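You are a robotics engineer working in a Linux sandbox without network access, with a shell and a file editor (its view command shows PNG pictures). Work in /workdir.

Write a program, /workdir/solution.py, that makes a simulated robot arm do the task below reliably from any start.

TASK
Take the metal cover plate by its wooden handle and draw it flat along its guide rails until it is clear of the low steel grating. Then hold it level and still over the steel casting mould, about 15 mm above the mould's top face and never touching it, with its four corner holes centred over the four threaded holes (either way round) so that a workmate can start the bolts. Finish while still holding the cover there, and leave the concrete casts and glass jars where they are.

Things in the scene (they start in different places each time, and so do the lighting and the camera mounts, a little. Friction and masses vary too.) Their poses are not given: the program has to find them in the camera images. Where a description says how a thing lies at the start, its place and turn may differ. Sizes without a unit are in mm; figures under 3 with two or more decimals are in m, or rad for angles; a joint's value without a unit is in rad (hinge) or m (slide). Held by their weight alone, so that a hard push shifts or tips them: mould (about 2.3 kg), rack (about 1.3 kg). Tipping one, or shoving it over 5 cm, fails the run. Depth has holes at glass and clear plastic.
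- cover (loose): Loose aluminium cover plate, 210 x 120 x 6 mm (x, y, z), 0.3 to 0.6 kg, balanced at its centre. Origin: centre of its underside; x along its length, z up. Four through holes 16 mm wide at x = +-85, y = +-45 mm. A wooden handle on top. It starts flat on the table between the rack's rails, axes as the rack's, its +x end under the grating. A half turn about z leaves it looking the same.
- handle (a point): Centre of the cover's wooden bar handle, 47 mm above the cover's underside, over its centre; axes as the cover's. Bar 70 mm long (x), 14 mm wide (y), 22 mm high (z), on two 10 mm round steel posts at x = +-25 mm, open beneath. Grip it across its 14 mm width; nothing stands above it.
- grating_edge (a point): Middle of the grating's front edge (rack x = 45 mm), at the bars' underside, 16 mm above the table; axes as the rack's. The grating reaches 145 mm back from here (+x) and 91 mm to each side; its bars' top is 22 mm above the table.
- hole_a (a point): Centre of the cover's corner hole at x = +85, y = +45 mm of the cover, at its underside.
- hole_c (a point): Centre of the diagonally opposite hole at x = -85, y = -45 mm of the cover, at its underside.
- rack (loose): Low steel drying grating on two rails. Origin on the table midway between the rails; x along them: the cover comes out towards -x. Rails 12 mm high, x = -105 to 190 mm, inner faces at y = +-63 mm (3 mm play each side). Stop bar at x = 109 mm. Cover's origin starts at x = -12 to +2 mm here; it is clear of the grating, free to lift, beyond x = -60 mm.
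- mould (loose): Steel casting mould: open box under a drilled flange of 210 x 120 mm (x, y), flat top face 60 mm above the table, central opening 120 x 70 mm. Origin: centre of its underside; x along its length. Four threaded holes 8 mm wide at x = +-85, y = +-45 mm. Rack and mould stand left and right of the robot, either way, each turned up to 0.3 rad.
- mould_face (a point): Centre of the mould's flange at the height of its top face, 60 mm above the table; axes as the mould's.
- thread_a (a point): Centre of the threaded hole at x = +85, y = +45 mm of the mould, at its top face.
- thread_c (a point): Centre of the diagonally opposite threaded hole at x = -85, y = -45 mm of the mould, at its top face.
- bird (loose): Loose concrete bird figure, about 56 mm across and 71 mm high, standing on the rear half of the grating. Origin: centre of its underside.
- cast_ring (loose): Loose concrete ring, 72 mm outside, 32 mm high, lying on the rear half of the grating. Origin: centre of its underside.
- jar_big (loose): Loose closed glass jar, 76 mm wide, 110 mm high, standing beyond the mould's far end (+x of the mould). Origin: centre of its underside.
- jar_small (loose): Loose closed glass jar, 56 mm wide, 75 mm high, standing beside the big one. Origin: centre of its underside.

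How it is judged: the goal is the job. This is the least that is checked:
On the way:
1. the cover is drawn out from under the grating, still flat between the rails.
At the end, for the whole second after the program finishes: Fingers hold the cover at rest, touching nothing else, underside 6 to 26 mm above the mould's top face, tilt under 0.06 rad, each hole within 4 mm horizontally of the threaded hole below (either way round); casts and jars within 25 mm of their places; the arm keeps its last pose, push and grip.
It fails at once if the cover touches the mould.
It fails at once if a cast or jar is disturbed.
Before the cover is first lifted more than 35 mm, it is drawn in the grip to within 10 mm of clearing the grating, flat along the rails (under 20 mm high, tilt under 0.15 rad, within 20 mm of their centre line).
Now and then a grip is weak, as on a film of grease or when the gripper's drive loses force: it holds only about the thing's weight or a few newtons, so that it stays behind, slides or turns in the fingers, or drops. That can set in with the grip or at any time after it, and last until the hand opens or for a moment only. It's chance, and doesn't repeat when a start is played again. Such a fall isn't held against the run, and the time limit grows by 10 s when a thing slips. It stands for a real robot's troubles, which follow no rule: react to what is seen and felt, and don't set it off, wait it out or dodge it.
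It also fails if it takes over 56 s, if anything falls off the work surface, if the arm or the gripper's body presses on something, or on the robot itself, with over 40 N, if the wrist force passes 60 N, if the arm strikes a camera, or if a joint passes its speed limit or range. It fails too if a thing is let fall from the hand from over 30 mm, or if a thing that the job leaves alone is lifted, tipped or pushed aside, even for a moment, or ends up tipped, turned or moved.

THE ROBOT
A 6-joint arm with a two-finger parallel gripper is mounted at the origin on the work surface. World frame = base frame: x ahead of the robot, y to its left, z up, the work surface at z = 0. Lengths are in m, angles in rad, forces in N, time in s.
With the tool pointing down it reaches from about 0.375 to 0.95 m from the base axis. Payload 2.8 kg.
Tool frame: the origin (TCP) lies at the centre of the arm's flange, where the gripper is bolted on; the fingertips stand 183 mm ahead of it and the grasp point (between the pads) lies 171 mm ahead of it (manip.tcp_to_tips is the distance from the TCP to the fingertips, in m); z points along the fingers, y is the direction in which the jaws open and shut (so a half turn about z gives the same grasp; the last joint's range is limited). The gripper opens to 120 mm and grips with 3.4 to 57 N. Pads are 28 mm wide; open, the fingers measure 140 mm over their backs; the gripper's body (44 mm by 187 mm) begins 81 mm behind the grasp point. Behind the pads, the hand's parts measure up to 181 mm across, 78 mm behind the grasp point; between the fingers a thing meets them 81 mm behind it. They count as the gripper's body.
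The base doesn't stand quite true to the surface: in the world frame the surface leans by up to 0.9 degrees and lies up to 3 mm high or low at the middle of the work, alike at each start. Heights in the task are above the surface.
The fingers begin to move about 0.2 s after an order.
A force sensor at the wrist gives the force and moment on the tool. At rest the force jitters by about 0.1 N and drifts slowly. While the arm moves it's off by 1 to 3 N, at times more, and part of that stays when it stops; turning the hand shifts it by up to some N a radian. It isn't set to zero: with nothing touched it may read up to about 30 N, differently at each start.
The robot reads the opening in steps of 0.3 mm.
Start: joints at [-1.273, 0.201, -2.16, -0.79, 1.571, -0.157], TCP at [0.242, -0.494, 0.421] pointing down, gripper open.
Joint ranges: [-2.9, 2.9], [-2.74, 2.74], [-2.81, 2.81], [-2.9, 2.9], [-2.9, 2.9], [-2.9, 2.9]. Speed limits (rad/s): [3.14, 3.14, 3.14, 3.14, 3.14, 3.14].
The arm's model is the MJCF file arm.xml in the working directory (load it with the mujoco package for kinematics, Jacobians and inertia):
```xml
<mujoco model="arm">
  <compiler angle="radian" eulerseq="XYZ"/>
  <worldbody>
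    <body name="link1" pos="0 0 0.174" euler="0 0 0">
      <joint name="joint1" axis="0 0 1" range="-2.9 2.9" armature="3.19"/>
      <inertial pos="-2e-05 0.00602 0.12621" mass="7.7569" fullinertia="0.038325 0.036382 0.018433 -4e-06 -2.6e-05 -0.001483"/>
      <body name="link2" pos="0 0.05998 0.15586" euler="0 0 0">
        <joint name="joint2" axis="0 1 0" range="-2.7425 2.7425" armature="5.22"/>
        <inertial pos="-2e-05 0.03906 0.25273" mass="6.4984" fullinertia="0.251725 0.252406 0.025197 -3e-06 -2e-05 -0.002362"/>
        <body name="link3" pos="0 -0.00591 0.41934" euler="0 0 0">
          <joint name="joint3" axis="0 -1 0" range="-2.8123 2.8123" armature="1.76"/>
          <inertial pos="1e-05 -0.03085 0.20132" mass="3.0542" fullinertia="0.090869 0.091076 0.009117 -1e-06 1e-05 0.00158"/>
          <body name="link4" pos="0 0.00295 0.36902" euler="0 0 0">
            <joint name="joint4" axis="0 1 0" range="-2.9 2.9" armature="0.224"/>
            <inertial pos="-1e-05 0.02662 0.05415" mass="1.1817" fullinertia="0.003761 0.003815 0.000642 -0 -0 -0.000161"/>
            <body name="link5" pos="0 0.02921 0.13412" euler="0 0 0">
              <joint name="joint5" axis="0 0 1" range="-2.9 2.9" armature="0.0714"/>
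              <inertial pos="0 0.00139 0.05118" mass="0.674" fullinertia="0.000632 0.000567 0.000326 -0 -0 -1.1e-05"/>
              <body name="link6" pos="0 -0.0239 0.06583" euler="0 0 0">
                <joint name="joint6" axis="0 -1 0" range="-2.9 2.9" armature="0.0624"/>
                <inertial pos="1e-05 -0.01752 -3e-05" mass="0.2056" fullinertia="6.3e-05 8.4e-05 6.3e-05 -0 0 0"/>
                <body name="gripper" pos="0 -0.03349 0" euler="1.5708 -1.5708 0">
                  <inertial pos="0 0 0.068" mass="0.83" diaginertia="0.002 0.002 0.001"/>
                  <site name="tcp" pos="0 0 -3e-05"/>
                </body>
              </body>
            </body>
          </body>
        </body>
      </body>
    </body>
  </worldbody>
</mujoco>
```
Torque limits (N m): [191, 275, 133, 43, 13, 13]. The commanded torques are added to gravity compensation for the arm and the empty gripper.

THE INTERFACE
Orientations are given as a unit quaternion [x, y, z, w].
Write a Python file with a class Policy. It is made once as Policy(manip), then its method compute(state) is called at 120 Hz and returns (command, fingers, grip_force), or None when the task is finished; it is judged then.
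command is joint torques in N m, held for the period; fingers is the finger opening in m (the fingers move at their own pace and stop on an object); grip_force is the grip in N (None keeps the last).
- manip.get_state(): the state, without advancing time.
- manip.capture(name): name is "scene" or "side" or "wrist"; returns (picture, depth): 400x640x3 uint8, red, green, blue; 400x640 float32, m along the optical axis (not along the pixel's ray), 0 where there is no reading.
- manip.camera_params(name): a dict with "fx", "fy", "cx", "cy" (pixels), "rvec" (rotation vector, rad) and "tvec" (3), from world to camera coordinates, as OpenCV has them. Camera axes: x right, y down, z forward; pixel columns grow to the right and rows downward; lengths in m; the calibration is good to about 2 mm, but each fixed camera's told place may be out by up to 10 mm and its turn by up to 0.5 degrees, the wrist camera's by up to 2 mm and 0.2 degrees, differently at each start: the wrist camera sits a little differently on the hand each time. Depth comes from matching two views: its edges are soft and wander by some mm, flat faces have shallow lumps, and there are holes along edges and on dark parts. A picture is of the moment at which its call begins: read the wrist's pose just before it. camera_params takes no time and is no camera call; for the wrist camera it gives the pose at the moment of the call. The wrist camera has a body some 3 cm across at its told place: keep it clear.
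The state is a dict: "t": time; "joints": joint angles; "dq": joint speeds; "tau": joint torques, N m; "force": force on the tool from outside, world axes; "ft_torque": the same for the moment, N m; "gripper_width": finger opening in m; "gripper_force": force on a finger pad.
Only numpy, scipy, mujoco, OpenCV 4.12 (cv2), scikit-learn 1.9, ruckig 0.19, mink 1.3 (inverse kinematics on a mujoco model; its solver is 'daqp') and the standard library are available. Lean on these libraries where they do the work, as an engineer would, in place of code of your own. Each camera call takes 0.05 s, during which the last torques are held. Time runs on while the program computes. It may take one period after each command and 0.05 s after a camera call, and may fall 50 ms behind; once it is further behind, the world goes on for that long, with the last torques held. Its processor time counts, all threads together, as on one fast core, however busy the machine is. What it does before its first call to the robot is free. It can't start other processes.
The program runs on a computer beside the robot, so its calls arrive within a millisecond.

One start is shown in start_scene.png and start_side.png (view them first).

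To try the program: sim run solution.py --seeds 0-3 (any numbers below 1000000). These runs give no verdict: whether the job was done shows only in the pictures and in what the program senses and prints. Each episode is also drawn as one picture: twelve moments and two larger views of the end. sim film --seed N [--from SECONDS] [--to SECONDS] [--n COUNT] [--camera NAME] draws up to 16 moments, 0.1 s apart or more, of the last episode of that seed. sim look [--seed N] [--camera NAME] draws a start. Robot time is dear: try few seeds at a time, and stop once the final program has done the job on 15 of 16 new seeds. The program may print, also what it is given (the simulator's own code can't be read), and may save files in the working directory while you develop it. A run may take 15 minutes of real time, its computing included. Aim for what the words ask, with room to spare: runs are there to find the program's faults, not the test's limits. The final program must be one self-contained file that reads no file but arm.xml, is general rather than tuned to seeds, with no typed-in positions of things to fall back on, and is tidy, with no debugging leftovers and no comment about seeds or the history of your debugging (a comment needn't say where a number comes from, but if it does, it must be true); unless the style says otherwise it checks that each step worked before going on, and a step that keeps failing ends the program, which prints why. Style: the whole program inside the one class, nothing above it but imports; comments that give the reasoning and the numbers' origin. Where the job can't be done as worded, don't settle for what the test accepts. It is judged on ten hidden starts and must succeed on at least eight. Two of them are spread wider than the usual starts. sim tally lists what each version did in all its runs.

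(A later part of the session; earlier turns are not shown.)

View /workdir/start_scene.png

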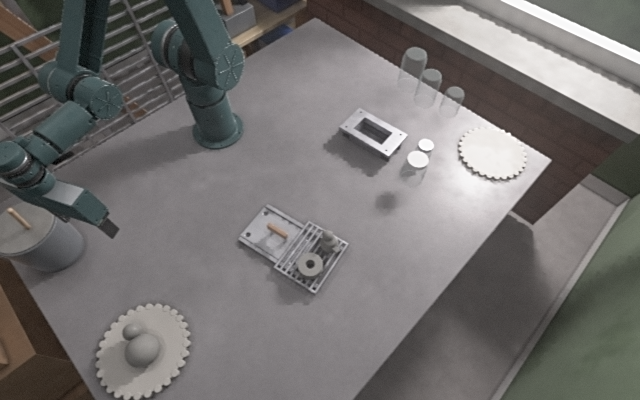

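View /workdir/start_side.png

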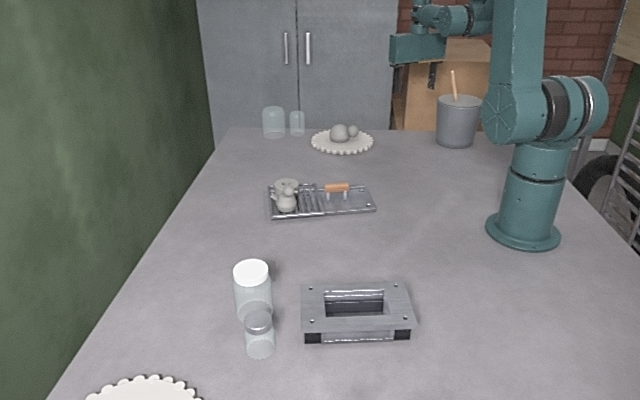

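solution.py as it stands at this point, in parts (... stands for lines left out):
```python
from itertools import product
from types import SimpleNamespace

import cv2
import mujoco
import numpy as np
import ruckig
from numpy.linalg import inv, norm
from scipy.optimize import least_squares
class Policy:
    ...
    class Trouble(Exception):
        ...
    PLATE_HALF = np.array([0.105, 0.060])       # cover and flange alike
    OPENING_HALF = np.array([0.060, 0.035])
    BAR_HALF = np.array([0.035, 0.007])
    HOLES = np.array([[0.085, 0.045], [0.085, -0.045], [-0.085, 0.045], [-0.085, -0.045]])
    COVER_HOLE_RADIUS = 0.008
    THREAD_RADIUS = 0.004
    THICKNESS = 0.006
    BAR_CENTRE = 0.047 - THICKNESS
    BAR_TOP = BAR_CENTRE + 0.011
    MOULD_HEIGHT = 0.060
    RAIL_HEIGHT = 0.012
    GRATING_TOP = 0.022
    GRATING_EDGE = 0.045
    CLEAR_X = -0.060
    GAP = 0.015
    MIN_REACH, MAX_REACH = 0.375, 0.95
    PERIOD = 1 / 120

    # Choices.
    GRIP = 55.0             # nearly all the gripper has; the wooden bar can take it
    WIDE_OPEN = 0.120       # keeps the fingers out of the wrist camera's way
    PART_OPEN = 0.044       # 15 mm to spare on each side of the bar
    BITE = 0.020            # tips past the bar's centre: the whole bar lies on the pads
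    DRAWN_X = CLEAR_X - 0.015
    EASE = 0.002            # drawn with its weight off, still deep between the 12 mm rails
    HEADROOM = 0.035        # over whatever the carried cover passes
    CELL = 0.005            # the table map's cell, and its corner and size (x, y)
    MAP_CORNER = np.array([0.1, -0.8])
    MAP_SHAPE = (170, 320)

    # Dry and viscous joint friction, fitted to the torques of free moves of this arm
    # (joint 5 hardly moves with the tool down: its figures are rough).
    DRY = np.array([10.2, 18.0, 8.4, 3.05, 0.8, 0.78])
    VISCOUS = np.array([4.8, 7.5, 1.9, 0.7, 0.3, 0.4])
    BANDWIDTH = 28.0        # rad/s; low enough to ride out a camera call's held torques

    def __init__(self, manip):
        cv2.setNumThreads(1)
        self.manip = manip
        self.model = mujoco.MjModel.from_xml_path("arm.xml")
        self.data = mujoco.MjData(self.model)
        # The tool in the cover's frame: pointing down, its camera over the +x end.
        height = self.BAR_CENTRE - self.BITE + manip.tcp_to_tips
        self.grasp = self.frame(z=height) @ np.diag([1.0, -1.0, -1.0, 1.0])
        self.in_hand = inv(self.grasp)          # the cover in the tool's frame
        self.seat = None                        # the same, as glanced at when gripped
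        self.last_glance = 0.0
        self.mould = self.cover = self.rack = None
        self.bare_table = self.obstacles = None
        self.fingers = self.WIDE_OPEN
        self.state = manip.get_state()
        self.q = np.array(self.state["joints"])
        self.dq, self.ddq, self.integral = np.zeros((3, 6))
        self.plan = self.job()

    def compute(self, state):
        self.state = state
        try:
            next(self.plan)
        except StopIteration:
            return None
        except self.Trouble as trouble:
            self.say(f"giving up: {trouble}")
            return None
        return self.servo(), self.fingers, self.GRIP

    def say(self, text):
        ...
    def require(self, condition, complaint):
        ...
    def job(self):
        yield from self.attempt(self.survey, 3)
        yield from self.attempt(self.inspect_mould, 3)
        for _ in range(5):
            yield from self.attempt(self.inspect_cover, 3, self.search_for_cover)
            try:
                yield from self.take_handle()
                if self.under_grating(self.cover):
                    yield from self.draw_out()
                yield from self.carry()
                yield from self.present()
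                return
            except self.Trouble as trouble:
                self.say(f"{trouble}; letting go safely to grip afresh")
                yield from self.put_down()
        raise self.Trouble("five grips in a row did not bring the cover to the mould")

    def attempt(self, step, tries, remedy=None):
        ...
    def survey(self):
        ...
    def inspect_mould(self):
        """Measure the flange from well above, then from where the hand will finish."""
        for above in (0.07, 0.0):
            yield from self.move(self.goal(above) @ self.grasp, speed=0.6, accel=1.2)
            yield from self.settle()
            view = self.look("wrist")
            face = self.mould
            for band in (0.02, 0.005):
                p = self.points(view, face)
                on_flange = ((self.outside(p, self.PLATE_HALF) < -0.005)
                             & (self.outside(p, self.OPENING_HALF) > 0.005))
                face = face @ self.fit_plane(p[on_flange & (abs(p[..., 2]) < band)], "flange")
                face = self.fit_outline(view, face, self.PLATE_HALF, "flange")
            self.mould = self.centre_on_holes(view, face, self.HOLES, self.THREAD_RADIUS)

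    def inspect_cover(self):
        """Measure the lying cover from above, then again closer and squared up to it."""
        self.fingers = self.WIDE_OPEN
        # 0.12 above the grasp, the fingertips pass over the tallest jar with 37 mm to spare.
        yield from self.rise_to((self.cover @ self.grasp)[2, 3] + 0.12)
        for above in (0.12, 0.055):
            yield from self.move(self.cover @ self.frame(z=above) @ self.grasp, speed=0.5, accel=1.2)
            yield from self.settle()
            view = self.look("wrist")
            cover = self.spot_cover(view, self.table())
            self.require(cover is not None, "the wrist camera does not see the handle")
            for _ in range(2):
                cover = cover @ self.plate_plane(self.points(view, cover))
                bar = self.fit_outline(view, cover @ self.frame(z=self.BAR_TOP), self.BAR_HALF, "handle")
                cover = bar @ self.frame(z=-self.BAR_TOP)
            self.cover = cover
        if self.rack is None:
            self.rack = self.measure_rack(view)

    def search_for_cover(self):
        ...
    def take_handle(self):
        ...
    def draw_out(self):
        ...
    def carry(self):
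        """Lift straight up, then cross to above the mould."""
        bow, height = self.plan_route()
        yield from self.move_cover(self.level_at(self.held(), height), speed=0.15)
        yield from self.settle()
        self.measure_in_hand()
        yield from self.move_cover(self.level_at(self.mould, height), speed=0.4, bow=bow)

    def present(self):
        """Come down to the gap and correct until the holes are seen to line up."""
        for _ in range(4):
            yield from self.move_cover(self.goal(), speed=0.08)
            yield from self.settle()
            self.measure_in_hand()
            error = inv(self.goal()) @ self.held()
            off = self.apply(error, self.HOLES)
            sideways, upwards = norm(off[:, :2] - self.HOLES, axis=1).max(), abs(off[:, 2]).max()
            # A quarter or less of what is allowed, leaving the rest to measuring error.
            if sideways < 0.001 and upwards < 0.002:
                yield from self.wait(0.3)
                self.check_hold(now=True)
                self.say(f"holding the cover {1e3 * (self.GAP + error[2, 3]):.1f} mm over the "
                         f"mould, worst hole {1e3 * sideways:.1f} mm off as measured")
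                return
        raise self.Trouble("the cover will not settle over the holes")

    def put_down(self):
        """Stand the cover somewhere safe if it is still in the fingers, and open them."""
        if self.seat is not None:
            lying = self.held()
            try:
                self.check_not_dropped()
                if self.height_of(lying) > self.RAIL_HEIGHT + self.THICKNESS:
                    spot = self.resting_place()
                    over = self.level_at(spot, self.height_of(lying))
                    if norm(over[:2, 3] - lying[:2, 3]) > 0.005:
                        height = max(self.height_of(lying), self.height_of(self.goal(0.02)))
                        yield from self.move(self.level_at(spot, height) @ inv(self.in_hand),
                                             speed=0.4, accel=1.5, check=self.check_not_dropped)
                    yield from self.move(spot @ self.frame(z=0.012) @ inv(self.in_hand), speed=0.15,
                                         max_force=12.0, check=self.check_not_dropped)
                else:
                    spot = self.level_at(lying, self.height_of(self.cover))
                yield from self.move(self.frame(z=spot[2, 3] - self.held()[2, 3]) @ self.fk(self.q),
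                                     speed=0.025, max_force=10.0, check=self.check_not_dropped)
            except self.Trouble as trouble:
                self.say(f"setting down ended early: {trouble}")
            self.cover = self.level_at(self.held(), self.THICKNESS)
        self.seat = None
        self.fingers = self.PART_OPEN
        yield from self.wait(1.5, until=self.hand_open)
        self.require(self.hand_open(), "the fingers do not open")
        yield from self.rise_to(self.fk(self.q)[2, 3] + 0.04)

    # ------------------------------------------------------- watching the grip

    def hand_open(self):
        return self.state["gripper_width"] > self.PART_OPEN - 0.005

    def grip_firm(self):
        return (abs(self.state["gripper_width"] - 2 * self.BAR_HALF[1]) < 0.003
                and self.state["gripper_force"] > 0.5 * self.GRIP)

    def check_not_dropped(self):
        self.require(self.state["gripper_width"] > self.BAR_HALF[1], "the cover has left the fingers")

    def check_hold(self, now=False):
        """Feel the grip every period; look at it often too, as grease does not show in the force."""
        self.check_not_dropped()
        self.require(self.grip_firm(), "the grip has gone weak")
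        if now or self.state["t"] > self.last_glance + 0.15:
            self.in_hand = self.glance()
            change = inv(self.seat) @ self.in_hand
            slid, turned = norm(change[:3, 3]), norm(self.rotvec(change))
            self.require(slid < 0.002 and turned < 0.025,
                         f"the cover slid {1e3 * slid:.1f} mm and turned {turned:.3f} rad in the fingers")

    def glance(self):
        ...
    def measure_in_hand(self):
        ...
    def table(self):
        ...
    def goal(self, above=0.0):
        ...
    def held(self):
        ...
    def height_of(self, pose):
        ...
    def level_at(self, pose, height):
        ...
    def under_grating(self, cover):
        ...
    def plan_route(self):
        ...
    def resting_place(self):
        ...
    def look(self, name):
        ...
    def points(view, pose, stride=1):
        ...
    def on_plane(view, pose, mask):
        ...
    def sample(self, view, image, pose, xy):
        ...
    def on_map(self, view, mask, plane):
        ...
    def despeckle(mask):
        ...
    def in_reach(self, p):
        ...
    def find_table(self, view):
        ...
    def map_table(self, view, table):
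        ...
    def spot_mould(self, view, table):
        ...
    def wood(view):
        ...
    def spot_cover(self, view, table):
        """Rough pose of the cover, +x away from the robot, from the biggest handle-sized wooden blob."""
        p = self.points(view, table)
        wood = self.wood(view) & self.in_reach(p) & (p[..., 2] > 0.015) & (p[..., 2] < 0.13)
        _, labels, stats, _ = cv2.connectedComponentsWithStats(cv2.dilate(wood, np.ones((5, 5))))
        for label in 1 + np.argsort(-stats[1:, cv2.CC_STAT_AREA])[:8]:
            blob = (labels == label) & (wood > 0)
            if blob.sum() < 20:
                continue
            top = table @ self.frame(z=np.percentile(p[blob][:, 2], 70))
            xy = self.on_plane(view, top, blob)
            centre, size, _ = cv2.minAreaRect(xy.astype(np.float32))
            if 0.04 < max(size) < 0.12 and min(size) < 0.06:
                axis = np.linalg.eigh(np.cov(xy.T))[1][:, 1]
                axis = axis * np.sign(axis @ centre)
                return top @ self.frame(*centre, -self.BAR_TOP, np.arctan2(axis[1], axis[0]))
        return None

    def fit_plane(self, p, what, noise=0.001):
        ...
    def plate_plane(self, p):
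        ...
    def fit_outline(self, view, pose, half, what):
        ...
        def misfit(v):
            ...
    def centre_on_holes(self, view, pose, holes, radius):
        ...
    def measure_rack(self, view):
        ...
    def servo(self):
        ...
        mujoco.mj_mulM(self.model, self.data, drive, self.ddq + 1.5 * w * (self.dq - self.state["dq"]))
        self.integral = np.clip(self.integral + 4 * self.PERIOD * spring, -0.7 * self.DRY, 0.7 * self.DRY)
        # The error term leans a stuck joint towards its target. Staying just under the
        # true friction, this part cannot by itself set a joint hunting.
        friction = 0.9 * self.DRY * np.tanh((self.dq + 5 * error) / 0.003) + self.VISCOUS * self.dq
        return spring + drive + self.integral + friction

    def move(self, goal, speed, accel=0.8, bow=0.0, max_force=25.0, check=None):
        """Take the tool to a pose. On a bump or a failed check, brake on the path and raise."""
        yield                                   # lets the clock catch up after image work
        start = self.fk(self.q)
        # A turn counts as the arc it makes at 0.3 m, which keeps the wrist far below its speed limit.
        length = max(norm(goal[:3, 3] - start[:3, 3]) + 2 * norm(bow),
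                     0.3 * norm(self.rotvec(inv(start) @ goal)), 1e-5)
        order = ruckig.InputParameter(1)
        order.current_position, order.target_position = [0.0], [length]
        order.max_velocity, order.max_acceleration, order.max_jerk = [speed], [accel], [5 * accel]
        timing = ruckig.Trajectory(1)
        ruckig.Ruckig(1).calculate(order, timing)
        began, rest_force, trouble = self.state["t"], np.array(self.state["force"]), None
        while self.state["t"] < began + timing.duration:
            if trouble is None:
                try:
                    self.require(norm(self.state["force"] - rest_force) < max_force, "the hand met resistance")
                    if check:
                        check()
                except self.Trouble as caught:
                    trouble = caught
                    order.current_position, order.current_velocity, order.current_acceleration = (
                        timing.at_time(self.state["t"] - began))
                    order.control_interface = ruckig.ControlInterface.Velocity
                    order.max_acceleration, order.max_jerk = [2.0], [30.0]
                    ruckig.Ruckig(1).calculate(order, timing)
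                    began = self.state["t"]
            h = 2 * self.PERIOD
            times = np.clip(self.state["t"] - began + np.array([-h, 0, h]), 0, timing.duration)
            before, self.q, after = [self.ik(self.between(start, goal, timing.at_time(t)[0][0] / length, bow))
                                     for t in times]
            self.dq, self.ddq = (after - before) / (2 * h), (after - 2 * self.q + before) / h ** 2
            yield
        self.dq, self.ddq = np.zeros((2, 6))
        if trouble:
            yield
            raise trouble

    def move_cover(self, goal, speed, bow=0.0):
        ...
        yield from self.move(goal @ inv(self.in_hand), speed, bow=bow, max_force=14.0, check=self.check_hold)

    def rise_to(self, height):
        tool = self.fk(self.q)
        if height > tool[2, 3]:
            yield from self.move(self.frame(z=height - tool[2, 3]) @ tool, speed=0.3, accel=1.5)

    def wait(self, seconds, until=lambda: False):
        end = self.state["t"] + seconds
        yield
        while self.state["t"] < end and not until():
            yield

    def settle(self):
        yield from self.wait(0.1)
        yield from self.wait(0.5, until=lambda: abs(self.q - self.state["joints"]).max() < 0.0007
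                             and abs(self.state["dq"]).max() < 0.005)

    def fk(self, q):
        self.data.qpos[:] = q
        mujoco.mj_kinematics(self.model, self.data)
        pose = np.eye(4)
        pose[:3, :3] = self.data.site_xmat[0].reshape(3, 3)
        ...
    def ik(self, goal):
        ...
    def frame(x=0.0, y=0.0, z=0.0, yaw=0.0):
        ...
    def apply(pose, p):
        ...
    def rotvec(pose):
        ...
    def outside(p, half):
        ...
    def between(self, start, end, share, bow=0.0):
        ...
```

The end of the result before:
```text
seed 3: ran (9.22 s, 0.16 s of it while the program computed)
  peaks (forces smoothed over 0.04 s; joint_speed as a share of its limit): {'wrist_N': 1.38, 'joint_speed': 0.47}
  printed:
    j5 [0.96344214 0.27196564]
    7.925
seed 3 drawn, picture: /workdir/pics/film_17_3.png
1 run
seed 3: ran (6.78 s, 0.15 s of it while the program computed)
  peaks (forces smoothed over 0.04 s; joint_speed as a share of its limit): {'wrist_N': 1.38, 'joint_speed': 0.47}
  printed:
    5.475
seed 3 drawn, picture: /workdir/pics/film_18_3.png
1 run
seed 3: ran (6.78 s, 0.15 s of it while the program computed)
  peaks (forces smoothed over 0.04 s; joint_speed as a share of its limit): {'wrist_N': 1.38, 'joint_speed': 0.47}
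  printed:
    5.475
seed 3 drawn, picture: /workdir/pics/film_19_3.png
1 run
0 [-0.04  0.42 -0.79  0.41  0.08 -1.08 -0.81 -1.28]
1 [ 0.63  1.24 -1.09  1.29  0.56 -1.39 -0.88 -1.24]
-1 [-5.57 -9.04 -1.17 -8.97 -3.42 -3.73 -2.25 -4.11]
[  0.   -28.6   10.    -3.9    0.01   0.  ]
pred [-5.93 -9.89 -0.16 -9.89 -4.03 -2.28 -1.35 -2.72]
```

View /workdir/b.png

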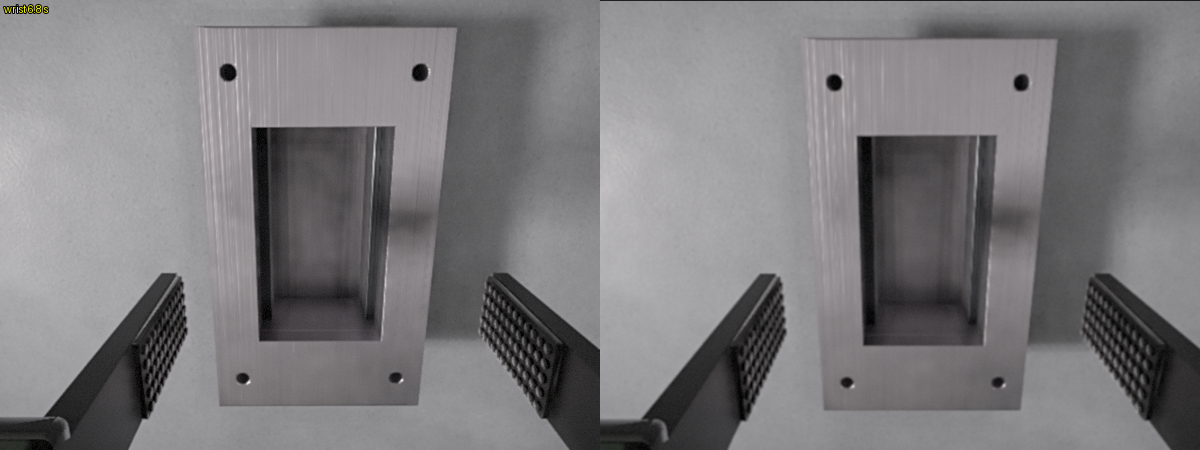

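```bash
cd /workdir; cat > ed.py <<'E'
s=open('solution.py').read()
def R(a,b):
    global s
    assert s.count(a)==1,a
    s=s.replace(a,b);open('solution.py','w').write(s)
E
python - <<'E'
from ed import R
R('''free moves of this arm
    # (joint 5 hardly moves with the tool down: its figures are rough).''','free moves of this arm.')
R("3.05, 0.8, 0.78","3.05, 0.96, 0.78")
R("    GAP = 0.015\n","    GAP = 0.015\n    WEIGHT = 0.45 * 9.81                        # middle of the cover's range\n")
R("        self.plan = self.job()","        self.parked = False\n        self.plan = self.job()")
R("return self.servo(), self.fingers","return self.parking_torque() if self.parked else self.servo(), self.fingers")
R('''        for _ in range(4):
            yield from self.move_cover(self.goal(), speed=0.08)
            yield from self.settle()
''','''        # A quarter of the 4 mm allowed, or half at worst; the rest is for measuring error.
        for tolerance in (0.001, 0.001, 0.0015, 0.002):
            yield from self.move_cover(self.goal(), speed=0.08)
            yield from self.settle(self.check_hold)
            self.parked = True
            yield from self.wait(0.25, until=self.check_hold)
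''')
R('''            # A quarter or less of what is allowed, leaving the rest to measuring error.
            if sideways < 0.001 and upwards < 0.002:
                yield from self.wait(0.3)
                self.check_hold(now=True)
''','''            if sideways < tolerance and upwards < 2 * tolerance:
''')
R('''        yield from self.settle()
        self.measure_in_hand()
''','''        self.measure_in_hand()
''')
R('''    def settle(self):
        yield from self.wait(0.1)
        yield from self.wait(0.5, until=lambda: abs(self.q - self.state["joints"]).max() < 0.0007
                             and abs(self.state["dq"]).max() < 0.005)
''','''    def settle(self, check=None):
        def arrived():
            return abs(self.q - self.state["joints"]).max() < 0.0007 and abs(self.state["dq"]).max() < 0.005

        yield from self.wait(0.1, check=check)
        yield from self.wait(0.4, until=arrived, check=check)
''')
R("0.25, until=self.check_hold","0.25, check=self.check_hold")
R('''until=lambda: False):''','''until=lambda: False, check=None):''')
R('''not until():
''','''not until():
            if check:
                check()
''')
R('''        yield                                   # lets''','''        self.parked = False
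        yield                                   # lets''')
R('''    def move(self, goal''','''    def parking_torque(self):
        """The push to finish with, which the arm keeps afterwards; joint friction holds the pose.

        After a descent the servo still presses downward with nearly the friction torque,
        and an arm left with that push sinks some 5 mm. This one carries the cover and leans
        the three lifting joints upward, by well under their friction.
        """
        self.data.qpos[:] = self.state["joints"]
        mujoco.mj_forward(self.model, self.data)
        jacobian = np.zeros((3, 6))
        mujoco.mj_jacSite(self.model, self.data, jacobian, None, 0)
        lean = 0.4 * self.DRY * np.sign(self.data.qfrc_bias) * [0, 1, 1, 1, 0, 0]
        return self.WEIGHT * jacobian[2] + lean

    def move(self, goal''')
E
cat > ends.py <<'E'
import re,cv2,numpy as np
t=open('o.txt').read();a=[]
for s,f in re.findall(r'seed (\d+) drawn, picture: (\S+)',t):
    I=cv2.imread(f);im=I[685:805,160:510];im=np.clip(255*(im/np.percentile(im,80)*.75)**.6,0,255).astype('u1')
    im=np.hstack([cv2.resize(im,None,fx=2,fy=2,interpolation=cv2.INTER_CUBIC),cv2.resize(I[675:,600:],(320,240),interpolation=cv2.INTER_AREA)]);cv2.putText(im,s,(300,130),0,1,(0,0,255),2);a.append(im)
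if len(a)%2:a.append(a[0]*0)
cv2.imwrite('b.png',np.vstack([np.hstack(a[i:i+2]) for i in range(0,len(a),2)]))
E
rm data/r_*; cat solution.py tail.txt > dev.py; sim run dev.py --seeds 4-9 > o.txt; grep -v drawn o.txt; python ends.py
```

View /workdir/b.png

```text
seed 4: ran (14.64 s, 0.14 s of it while the program computed)
  peaks (forces smoothed over 0.04 s; joint_speed as a share of its limit): {'wrist_N': 5.51, 'joint_speed': 0.39}
  printed:
      t 9.2 route 0.0 0.101 cover [0.466 0.337] mould [ 0.493 -0.118  0.057]
     13.3 s  holding the cover 15.2 mm over the mould, worst hole 0.1 mm off as measured
      glance max [ 0.4  0.2  0.1  2.6  2.8  1.1 12.7]
      draw x0 -4.4 y,z,yaw,pitch [-1.4  5.9  0.2 -4.9] [2.3 9.5 5.3 3.4] F [5.8 4.  6.1]
       data/r_15192938.pkl
seed 5: ran (17.82 s, 0.17 s of it while the program computed)
  peaks (forces smoothed over 0.04 s; joint_speed as a share of its limit): {'wrist_N': 4.56, 'joint_speed': 0.45}
  printed:
      t 10.0 route 0.0 0.101 cover [ 0.361 -0.261] mould [0.542 0.164 0.06 ]
     16.5 s  holding the cover 15.2 mm over the mould, worst hole 0.5 mm off as measured
      glance max [ 0.4  0.7  0.1  2.3  2.3  5.2 19.8]
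      draw x0 1.2 y,z,yaw,pitch [ 0.1  6.2  1.8 -5.2] [ 1.8  8.7 10.9  3.5] F [4.8 2.2 4.3]
       data/r_15198702.pkl
seed 6: ran (15.26 s, 0.15 s of it while the program computed)
  peaks (forces smoothed over 0.04 s; joint_speed as a share of its limit): {'wrist_N': 5.58, 'joint_speed': 0.36}
  printed:
      t 9.6 route -0.02 0.101 cover [0.45  0.183] mould [ 0.586 -0.192  0.06 ]
     14.0 s  holding the cover 14.9 mm over the mould, worst hole 0.6 mm off as measured
      glance max [ 0.3  0.4  0.1  4.5  2.1  0.4 16.4]
      draw x0 -11.0 y,z,yaw,pitch [-0.8  6.2  3.4 -4.3] [ 0.6  8.3 16.1  0.7] F [2.5 2.2 5.9]
       data/r_15193955.pkl
seed 7: ran (16.36 s, 0.16 s of it while the program computed)
  peaks (forces smoothed over 0.04 s; joint_speed as a share of its limit): {'wrist_N': 6.0, 'joint_speed': 0.54}
  printed:
      t 10.6 route 0.0 0.101 cover [ 0.394 -0.278] mould [0.453 0.338 0.062]
     15.1 s  holding the cover 14.9 mm over the mould, worst hole 0.3 mm off as measured
      glance max [ 0.4  0.6  0.1  1.7  2.9  2.7 15.2]
      draw x0 -5.5 y,z,yaw,pitch [-0.2  6.  -1.6 -3.4] [1.1 8.3 4.6 1.6] F [3.2 2.8 5.7]
       data/r_15195355.pkl
seed 8: ran (14.82 s, 0.13 s of it while the program computed)
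  peaks (forces smoothed over 0.04 s; joint_speed as a share of its limit): {'wrist_N': 5.49, 'joint_speed': 0.33}
  printed:
      t 9.1 route 0.0 0.101 cover [0.411 0.168] mould [ 0.488 -0.259  0.058]
     13.5 s  holding the cover 15.2 mm over the mould, worst hole 0.1 mm off as measured
      glance max [ 0.4  0.8  0.1  2.7  2.6  0.9 15.2]
      draw x0 -5.9 y,z,yaw,pitch [-0.2  5.9 -6.2 -4.3] [ 0.4  8.4 -1.5  3.3] F [3.6 2.5 6.1]
       data/r_15221761.pkl
seed 9: ran (16.5 s, 0.14 s of it while the program computed)
  peaks (forces smoothed over 0.04 s; joint_speed as a share of its limit): {'wrist_N': 4.66, 'joint_speed': 0.46}
  printed:
      t 10.8 route -0.02 0.101 cover [ 0.424 -0.288] mould [0.561 0.22  0.063]
     15.2 s  holding the cover 15.2 mm over the mould, worst hole 0.7 mm off as measured
      glance max [ 0.4  0.8  0.1  3.3  2.9  1.6 12.8]
      draw x0 -7.2 y,z,yaw,pitch [-0.2  6.  -5.6 -5. ] [1.8 8.2 1.  1.9] F [3.5 2.6 4.4]
       data/r_15223617.pkl
6 run
```

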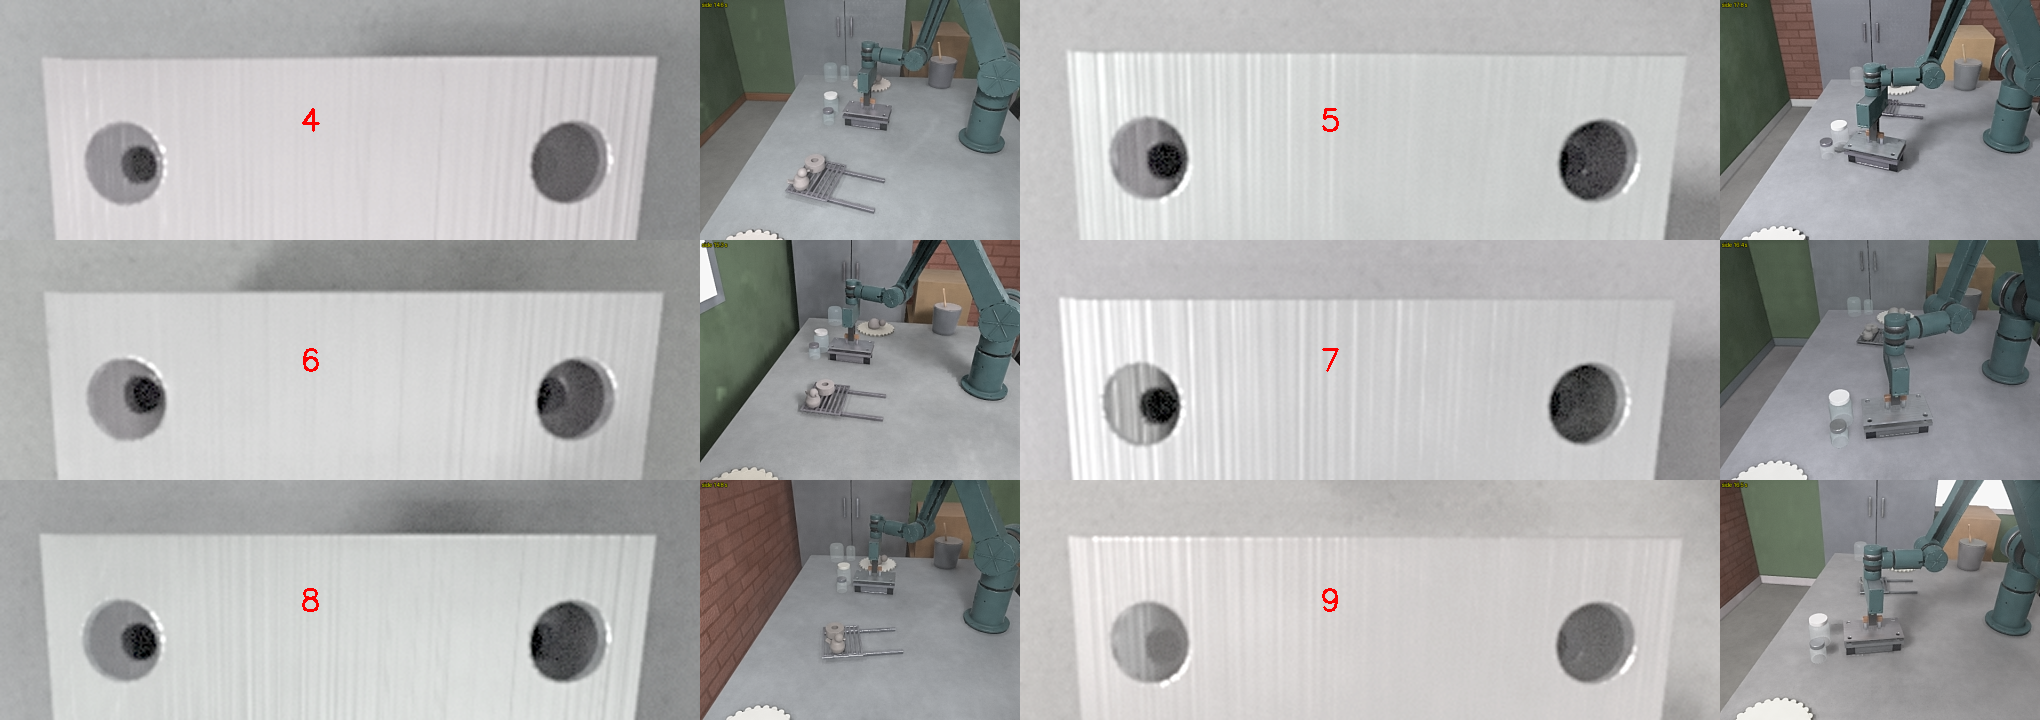

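```bash
cd /workdir; cat > t3.txt <<'E'

_Q=Policy
class Policy(_Q):
    t0=None;done=False;active=False
    def mark(s,n):
        if n==STAGE and s.t0 is None: s.t0=s.state['t']+DELAY;print('  fault at %.2f'%s.t0,STAGE,KIND)
    def draw_out(s): s.mark('draw');yield from super().draw_out()
    def carry(s): s.mark('carry');yield from super().carry()
    def present(s): s.mark('present');yield from super().present()
    def grip_firm(s): return True if s.active and KIND!='drive' else super().grip_firm()
    def hook(s,r):
        if s.t0 and not s.done and s.state['t']>s.t0:
            s.active=True
            if r[1]>0 or (KIND=='drop' and s.state['t']>s.t0+.3): s.done=True;s.active=False
            elif KIND in('drop','loose'): return r[0],.0155,r[2]
            else: return r[0],r[1],3.4
        return r
E
cat > f.sh <<'E'
: > o.txt; i=0
for c in "$@"; do set -- $c; i=$((i+1)); (cat solution.py tail.txt; echo "STAGE='$2';DELAY=$3;KIND='$4'"; cat t3.txt) > f$i.py; sim run f$i.py --seeds $1 >> o.txt; done; cat o.txt; python ends.py
E
bash f.sh "10 draw 0.7 loose" "11 carry 0.3 grease" "12 carry 1.5 drop" "13 present 0.4 drive" "14 carry 0.4 drop"
```

View /workdir/b.png

```text
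seed 10: ran (22.22 s, 0.14 s of it while the program computed)
  peaks (forces smoothed over 0.04 s; joint_speed as a share of its limit): {'wrist_N': 6.75, 'joint_speed': 0.43}
  printed:
      fault at 8.87 draw loose
      9.3 s  the cover slid 3.3 mm and turned 0.001 rad in the fingers; letting go safely to grip afresh
      t 16.2 route 0.0 0.101 cover [0.462 0.289] mould [ 0.491 -0.339  0.056]
     20.9 s  holding the cover 15.2 mm over the mould, worst hole 0.4 mm off as measured
      glance max [ 2.1  1.3  2.6  2.3  2.8  4.  12.1]
      draw x0 0.8 y,z,yaw,pitch [-0.1  5.5  2.9 -4.9] [ 1.5  8.5 19.9  2.5] F [6.  3.6 7.4]
       data/r_15268283.pkl
seed 10 drawn, picture: /workdir/pics/film_26_10.png
1 run
seed 11: ran (15.65 s, 0.14 s of it while the program computed)
  peaks (forces smoothed over 0.04 s; joint_speed as a share of its limit): {'wrist_N': 4.77, 'joint_speed': 0.41}
  printed:
      fault at 10.47 carry grease
      t 10.2 route -0.06 0.101 cover [0.448 0.151] mould [ 0.504 -0.071  0.058]
     14.3 s  holding the cover 15.3 mm over the mould, worst hole 0.7 mm off as measured
      glance max [ 0.4  0.5  0.1  3.7  2.5  0.4 10.3]
      draw x0 -4.0 y,z,yaw,pitch [-0.8  6.   0.7 -3.4] [0.9 8.3 5.6 1.6] F [3.4 2.7 5.7]
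       data/r_15293313.pkl
seed 11 drawn, picture: /workdir/pics/film_27_11.png
1 run
seed 12: ran (22.69 s, 0.13 s of it while the program computed)
  peaks (forces smoothed over 0.04 s; joint_speed as a share of its limit): {'wrist_N': 6.91, 'joint_speed': 0.52}
  printed:
      fault at 12.01 carry drop
      t 10.5 route 0.0 0.101 cover [ 0.475 -0.133] mould [0.48  0.371 0.064]
     12.6 s  the grip has gone weak; letting go safely to grip afresh
     12.6 s  setting down ended early: the cover has left the fingers
      t 17.5 route 0.0 0.101 cover [0.487 0.014] mould [0.48  0.371 0.064]
     21.4 s  holding the cover 15.2 mm over the mould, worst hole 0.3 mm off as measured
      glance max [ 0.4  0.6  0.1  2.9  4.   4.9 12.9]
      draw x0 -0.2 y,z,yaw,pitch [-1.2  5.8 -5.9 -5.4] [ 0.6  8.8 -1.   2.9] F [3.8 2.9 5.4]
       data/r_15322329.pkl
seed 12 drawn, picture: /workdir/pics/film_28_12.png
1 run
seed 13: ran (25.77 s, 0.14 s of it while the program computed)
  peaks (forces smoothed over 0.04 s; joint_speed as a share of its limit): {'wrist_N': 5.48, 'joint_speed': 0.42}
  printed:
      t 10.0 route -0.04 0.101 cover [ 0.445 -0.104] mould [0.601 0.145 0.063]
      fault at 13.17 present drive
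     13.2 s  the grip has gone weak; letting go safely to grip afresh
      t 20.9 route 0.0 0.101 cover [0.66  0.336] mould [0.601 0.145 0.063]
     24.5 s  holding the cover 15.4 mm over the mould, worst hole 0.2 mm off as measured
      glance max [ 0.3  1.1  0.1  2.1  3.3  2.  11.3]
      draw x0 1.3 y,z,yaw,pitch [ -0.8   5.9 -13.1  -5.8] [ 1.1  8.4 -2.4  0. ] F [4.  3.1 4.9]
       data/r_15351205.pkl
seed 13 drawn, picture: /workdir/pics/film_29_13.png
1 run
seed 14: ran (21.01 s, 0.15 s of it while the program computed)
  peaks (forces smoothed over 0.04 s; joint_speed as a share of its limit): {'wrist_N': 4.53, 'joint_speed': 0.46}
  printed:
      fault at 10.59 carry drop
      t 10.2 route -0.06 0.101 cover [ 0.409 -0.148] mould [0.512 0.123 0.06 ]
     11.0 s  the grip has gone weak; letting go safely to grip afresh
     11.3 s  setting down ended early: the cover has left the fingers
      t 15.9 route -0.04 0.101 cover [ 0.409 -0.149] mould [0.512 0.123 0.06 ]
     19.7 s  holding the cover 15.5 mm over the mould, worst hole 0.7 mm off as measured
      glance max [ 0.4  0.5  0.1  2.7  2.7  0.8 10.1]
      draw x0 -4.6 y,z,yaw,pitch [-0.5  6.3  2.1 -4.2] [ 1.7  8.7 10.2  1.3] F [3.7 2.  4.9]
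       data/r_15374735.pkl
seed 14 drawn, picture: /workdir/pics/film_30_14.png
1 run
```

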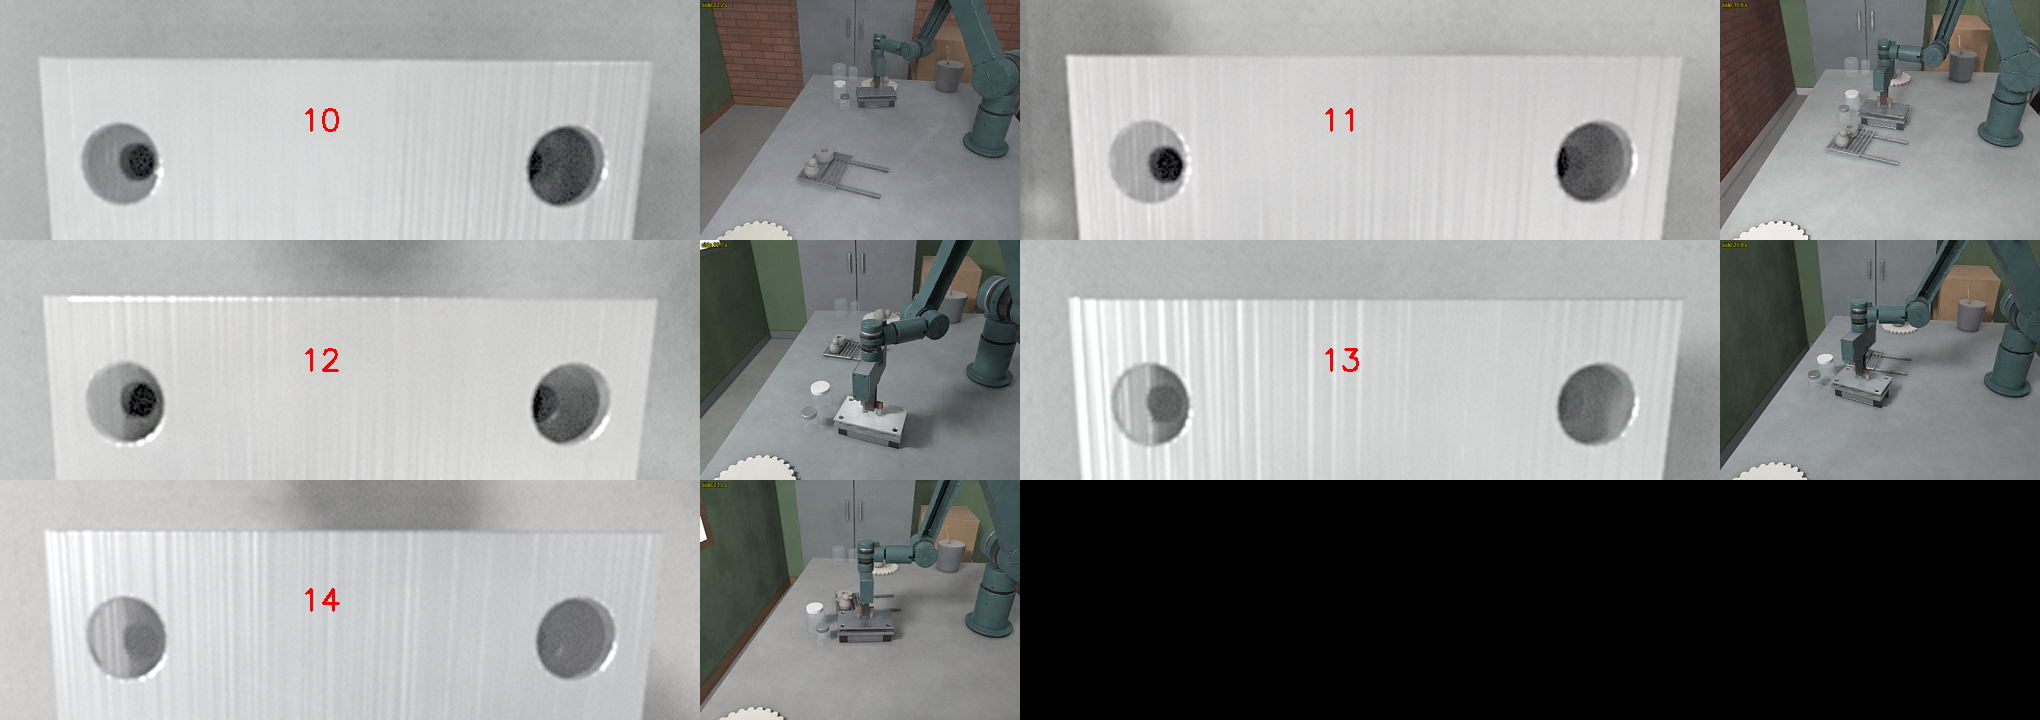

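```bash
cd /workdir; python - <<'E'
import ed
from ed import R
a=ed.s.index("    def put_down");b=ed.s.index("        self.seat = None\n        self.fingers")
R(ed.s[a:b],'''    def put_down(self):
        """Take a badly held cover to a safe place and lower it until it stands."""
        self.check_not_dropped()
        spot = self.cover
        if self.height_of(self.held()) > self.RAIL_HEIGHT + self.THICKNESS:
            spot = self.resting_place()
            if norm(spot[:2, 3] - self.held()[:2, 3]) > 0.01:
                # The upward bow gains height early, in case the mould is just below.
                height = max(self.height_of(self.held()), self.height_of(self.goal(0.02)))
                yield from self.move(self.level_at(spot, height) @ inv(self.in_hand), speed=0.4, accel=1.2,
                                     bow=np.array([0.0, 0.0, 0.012]), check=self.track_cover)
            # It can slide 31 mm before it leaves the pads, so it may land that much early.
            drop = self.held()[2, 3] - spot[2, 3] - 0.035
            if drop > 0:
                yield from self.move(self.frame(z=-drop) @ self.fk(self.q), speed=0.12,
                                     max_force=10.0, check=self.track_cover)
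        drop = self.height_of(self.held()) - self.height_of(spot)
        yield from self.move(self.frame(z=-drop) @ self.fk(self.q), speed=0.025,
                             max_force=10.0, check=self.track_cover)

    def let_go(self):
        if self.seat is not None:
            try:
                yield from self.put_down()
            except self.Trouble as trouble:
                self.say(f"setting down ended early: {trouble}")
            self.cover = self.level_at(self.held(), self.THICKNESS)
''')
R('''afresh")
                yield from self.put_down()''','''afresh")
                yield from self.let_go()''')
R("for _ in range(5):","for _ in range(4):                      # a fresh grip costs up to 12 s of the 56")
R("five grips","four grips")
R('''    def check_hold(''','''    def glance_due(self):
        return self.state["t"] > self.last_glance + 0.15

    def track_cover(self):
        """Follow a cover already known to be slipping; a failed glance keeps the last estimate."""
        self.check_not_dropped()
        if self.glance_due():
            with suppress(self.Trouble):
                self.in_hand = self.glance()

    def check_hold(''')
R('''if now or self.state["t"] > self.last_glance + 0.15:''','if now or self.glance_due():')
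R("            self.require(slid <","            # Glances at a firmly held cover differ by up to about 1 mm and 0.006 rad.\n            self.require(slid <")
R("slid < 0.002 ","slid < 0.0025 ")
R("from itertools","from contextlib import suppress\nfrom itertools")
R("axis = axis * np.sign(axis @ centre)","axis = axis * np.copysign(1.0, axis[0])")
E
cat >> t3.txt <<'E'
    def take_handle(s):
        g=s.grasp
        if KIND=='turn' and s.t0 is None: s.grasp=s.frame(x=.014)@g
        try: yield from super().take_handle()
        finally: s.grasp=g
E
bash f.sh "15 carry 1.3 turn" "16 carry 1.2 drop" "17 present 0.1 turn"
```

```text
seed 15: ran (25.15 s, 0.15 s of it while the program computed)
  peaks (forces smoothed over 0.04 s; joint_speed as a share of its limit): {'wrist_N': 6.9, 'joint_speed': 0.37}
  printed:
      fault at 10.44 carry turn
      t 9.1 route 0.0 0.101 cover [0.472 0.192] mould [ 0.485 -0.363  0.058]
     10.9 s  the cover slid 9.7 mm and turned 0.197 rad in the fingers; letting go safely to grip afresh
      t 19.1 route 0.0 0.101 cover [0.467 0.193] mould [ 0.485 -0.363  0.058]
     23.9 s  holding the cover 14.9 mm over the mould, worst hole 0.6 mm off as measured
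      glance max [ 30.7   1.9  23.2  77.4 662.5  24.4   9.5]
      draw x0 1.1 y,z,yaw,pitch [-1.8  6.  -6.7 -6.5] [  0.8  40.    5.3 387. ] F [4.1 4.2 6.4]
       data/r_15440955.pkl
seed 15 drawn, picture: /workdir/pics/film_31_15.png
1 run
seed 16: ran (23.72 s, 0.19 s of it while the program computed)
  peaks (forces smoothed over 0.04 s; joint_speed as a share of its limit): {'wrist_N': 6.29, 'joint_speed': 0.44}
  printed:
      fault at 11.02 carry drop
      t 9.8 route 0.0 0.101 cover [ 0.401 -0.147] mould [0.536 0.1   0.06 ]
     11.6 s  the cover slid 18.0 mm and turned 0.003 rad in the fingers; letting go safely to grip afresh
     11.7 s  setting down ended early: the cover has left the fingers
      t 17.6 route 0.0 0.101 cover [ 0.402 -0.147] mould [0.536 0.1   0.06 ]
     22.4 s  holding the cover 14.4 mm over the mould, worst hole 0.8 mm off as measured
      glance max [ 2.3  0.4 17.8 14.9  3.5  1.5 10.8]
      draw x0 -1.4 y,z,yaw,pitch [-0.5  6.4  1.2 -2.9] [0.8 8.4 9.9 0.6] F [2.9 3.4 6. ]
       data/r_15471380.pkl
seed 16 drawn, picture: /workdir/pics/film_32_16.png
1 run
seed 17: ran (25.89 s, 0.18 s of it while the program computed)
  peaks (forces smoothed over 0.04 s; joint_speed as a share of its limit): {'wrist_N': 7.9, 'joint_speed': 0.39}
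  printed:
      t 9.2 route 0.0 0.101 cover [0.462 0.215] mould [ 0.442 -0.265  0.057]
      fault at 12.38 present turn
     12.7 s  the cover slid 8.9 mm and turned 0.192 rad in the fingers; letting go safely to grip afresh
      t 21.1 route 0.0 0.101 cover [ 0.379 -0.429] mould [ 0.442 -0.265  0.057]
     24.5 s  holding the cover 15.2 mm over the mould, worst hole 0.5 mm off as measured
      glance max [ 22.7   0.6  15.2   3.4 498.8   2.7  13.9]
      draw x0 -12.0 y,z,yaw,pitch [ -1.3   6.2 -16.3  -4.3] [ 0.   8.8 -3.6  2.9] F [4.8 2.5 7.7]
       data/r_15503207.pkl
seed 17 drawn, picture: /workdir/pics/film_33_17.png
1 run
```

```bash
cd /workdir; cp $(sim film --seed 17 --from 12.4 --to 13.9 --n 12 --camera side | cut -d' ' -f2) a.png;  cp $(sim film --seed 15 --from 10.4 --to 17 --n 12 --camera side | cut -d' ' -f2) c.png; python - <<'E'
import pickle,numpy as np
np.set_printoptions(precision=1,suppress=True,linewidth=200)
D=pickle.load(open('data/r_15503207.pkl','rb'));G=D['G'];print(G[(G[:,0]>12)&(G[:,0]<17)]);L=D['L'];print(L[(L[:,0]>12.3)&(L[:,0]<13.8)][::5][:,[0,13,14,15]].T)
E
```

View /workdir/a.png

View /workdir/c.png

```text
[[  12.2   -0.1    0.4   -0.     0.1    0.3    0.7    8.2]
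 [  12.4   -0.1    0.4   -0.     0.2   -0.5    0.7    9.8]
 [  12.6    7.4    0.4   -5.     0.7 -191.8    0.7   10. ]
 [  12.8    4.5    0.4   -5.5   -1.  -119.4    0.6    8.8]
 [  13.     7.5    0.4   -7.2    0.6 -186.4    0.8    7.3]
 [  13.2   15.3    0.4  -10.6   -0.4 -353.5    0.6    6.1]
 [  13.4   20.1    0.4  -11.9   -0.7 -452.9    0.5    9. ]
 [  13.7   20.3    0.4  -11.8   -1.3 -453.8    0.4    8.6]
 [  13.9   20.2    0.4  -11.9   -1.5 -453.4    0.3    8.7]
 [  14.1   20.3    0.4  -11.9   -1.4 -455.6    0.4    7.6]
 [  14.3   20.4    0.4  -11.9   -2.9 -455.     0.     7. ]
 [  14.5   21.6    0.4  -12.5   -3.4 -480.5   -0.1    8.2]
 [  14.7   22.7    0.4  -12.6   -1.4 -498.8    0.5    7.3]
 [  14.9   21.6    0.4  -13.2    0.3 -472.3    0.9    6.2]
 [  15.1   19.1    0.4  -14.     2.2 -417.8    1.3    6.7]
 [  15.3   16.6    0.4  -14.5    0.8 -361.8    1.1    5.2]
 [  15.5   14.3    0.4  -14.8    1.7 -310.7    1.3    8. ]
 [  15.7   12.     0.4  -15.1    1.2 -261.5    1.2    4.9]
 [  15.9   10.1    0.4  -15.2    2.2 -215.7    1.4    8.2]]
[[ 12.3  12.4  12.4  12.5  12.5  12.6  12.7  12.7  12.7  12.8  12.9  12.9  13.   13.1  13.1  13.1  13.2  13.3  13.3  13.3  13.4  13.5  13.5  13.6  13.7  13.7  13.7  13.8]
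 [ 10.4   9.8   8.5   9.3   9.3   9.2  11.1   6.4  10.4  10.9   8.6   9.6  10.8  10.3   9.4  11.7  11.6   8.1   9.5  10.7   8.2   8.2   9.1   8.7   9.3   9.1   9.8   9.9]
 [  1.1   0.4   1.2   1.8   1.3   2.    0.1   2.3   2.1   2.5   3.4   3.9   3.9   4.1   2.9   2.4   1.2   2.    0.6   0.8   0.9  -1.4  -0.1  -0.7   0.7   1.7   2.    0.9]
 [ -8.3  -8.8  -8.7  -8.1  -8.1  -6.9  -9.4 -11.1  -6.9  -7.9 -11.6  -8.1  -7.7  -8.1  -8.7  -6.5  -5.8  -7.6  -6.8  -9.1  -7.7  -8.3  -7.9  -7.9  -8.4  -9.6  -9.   -8.3]]
```

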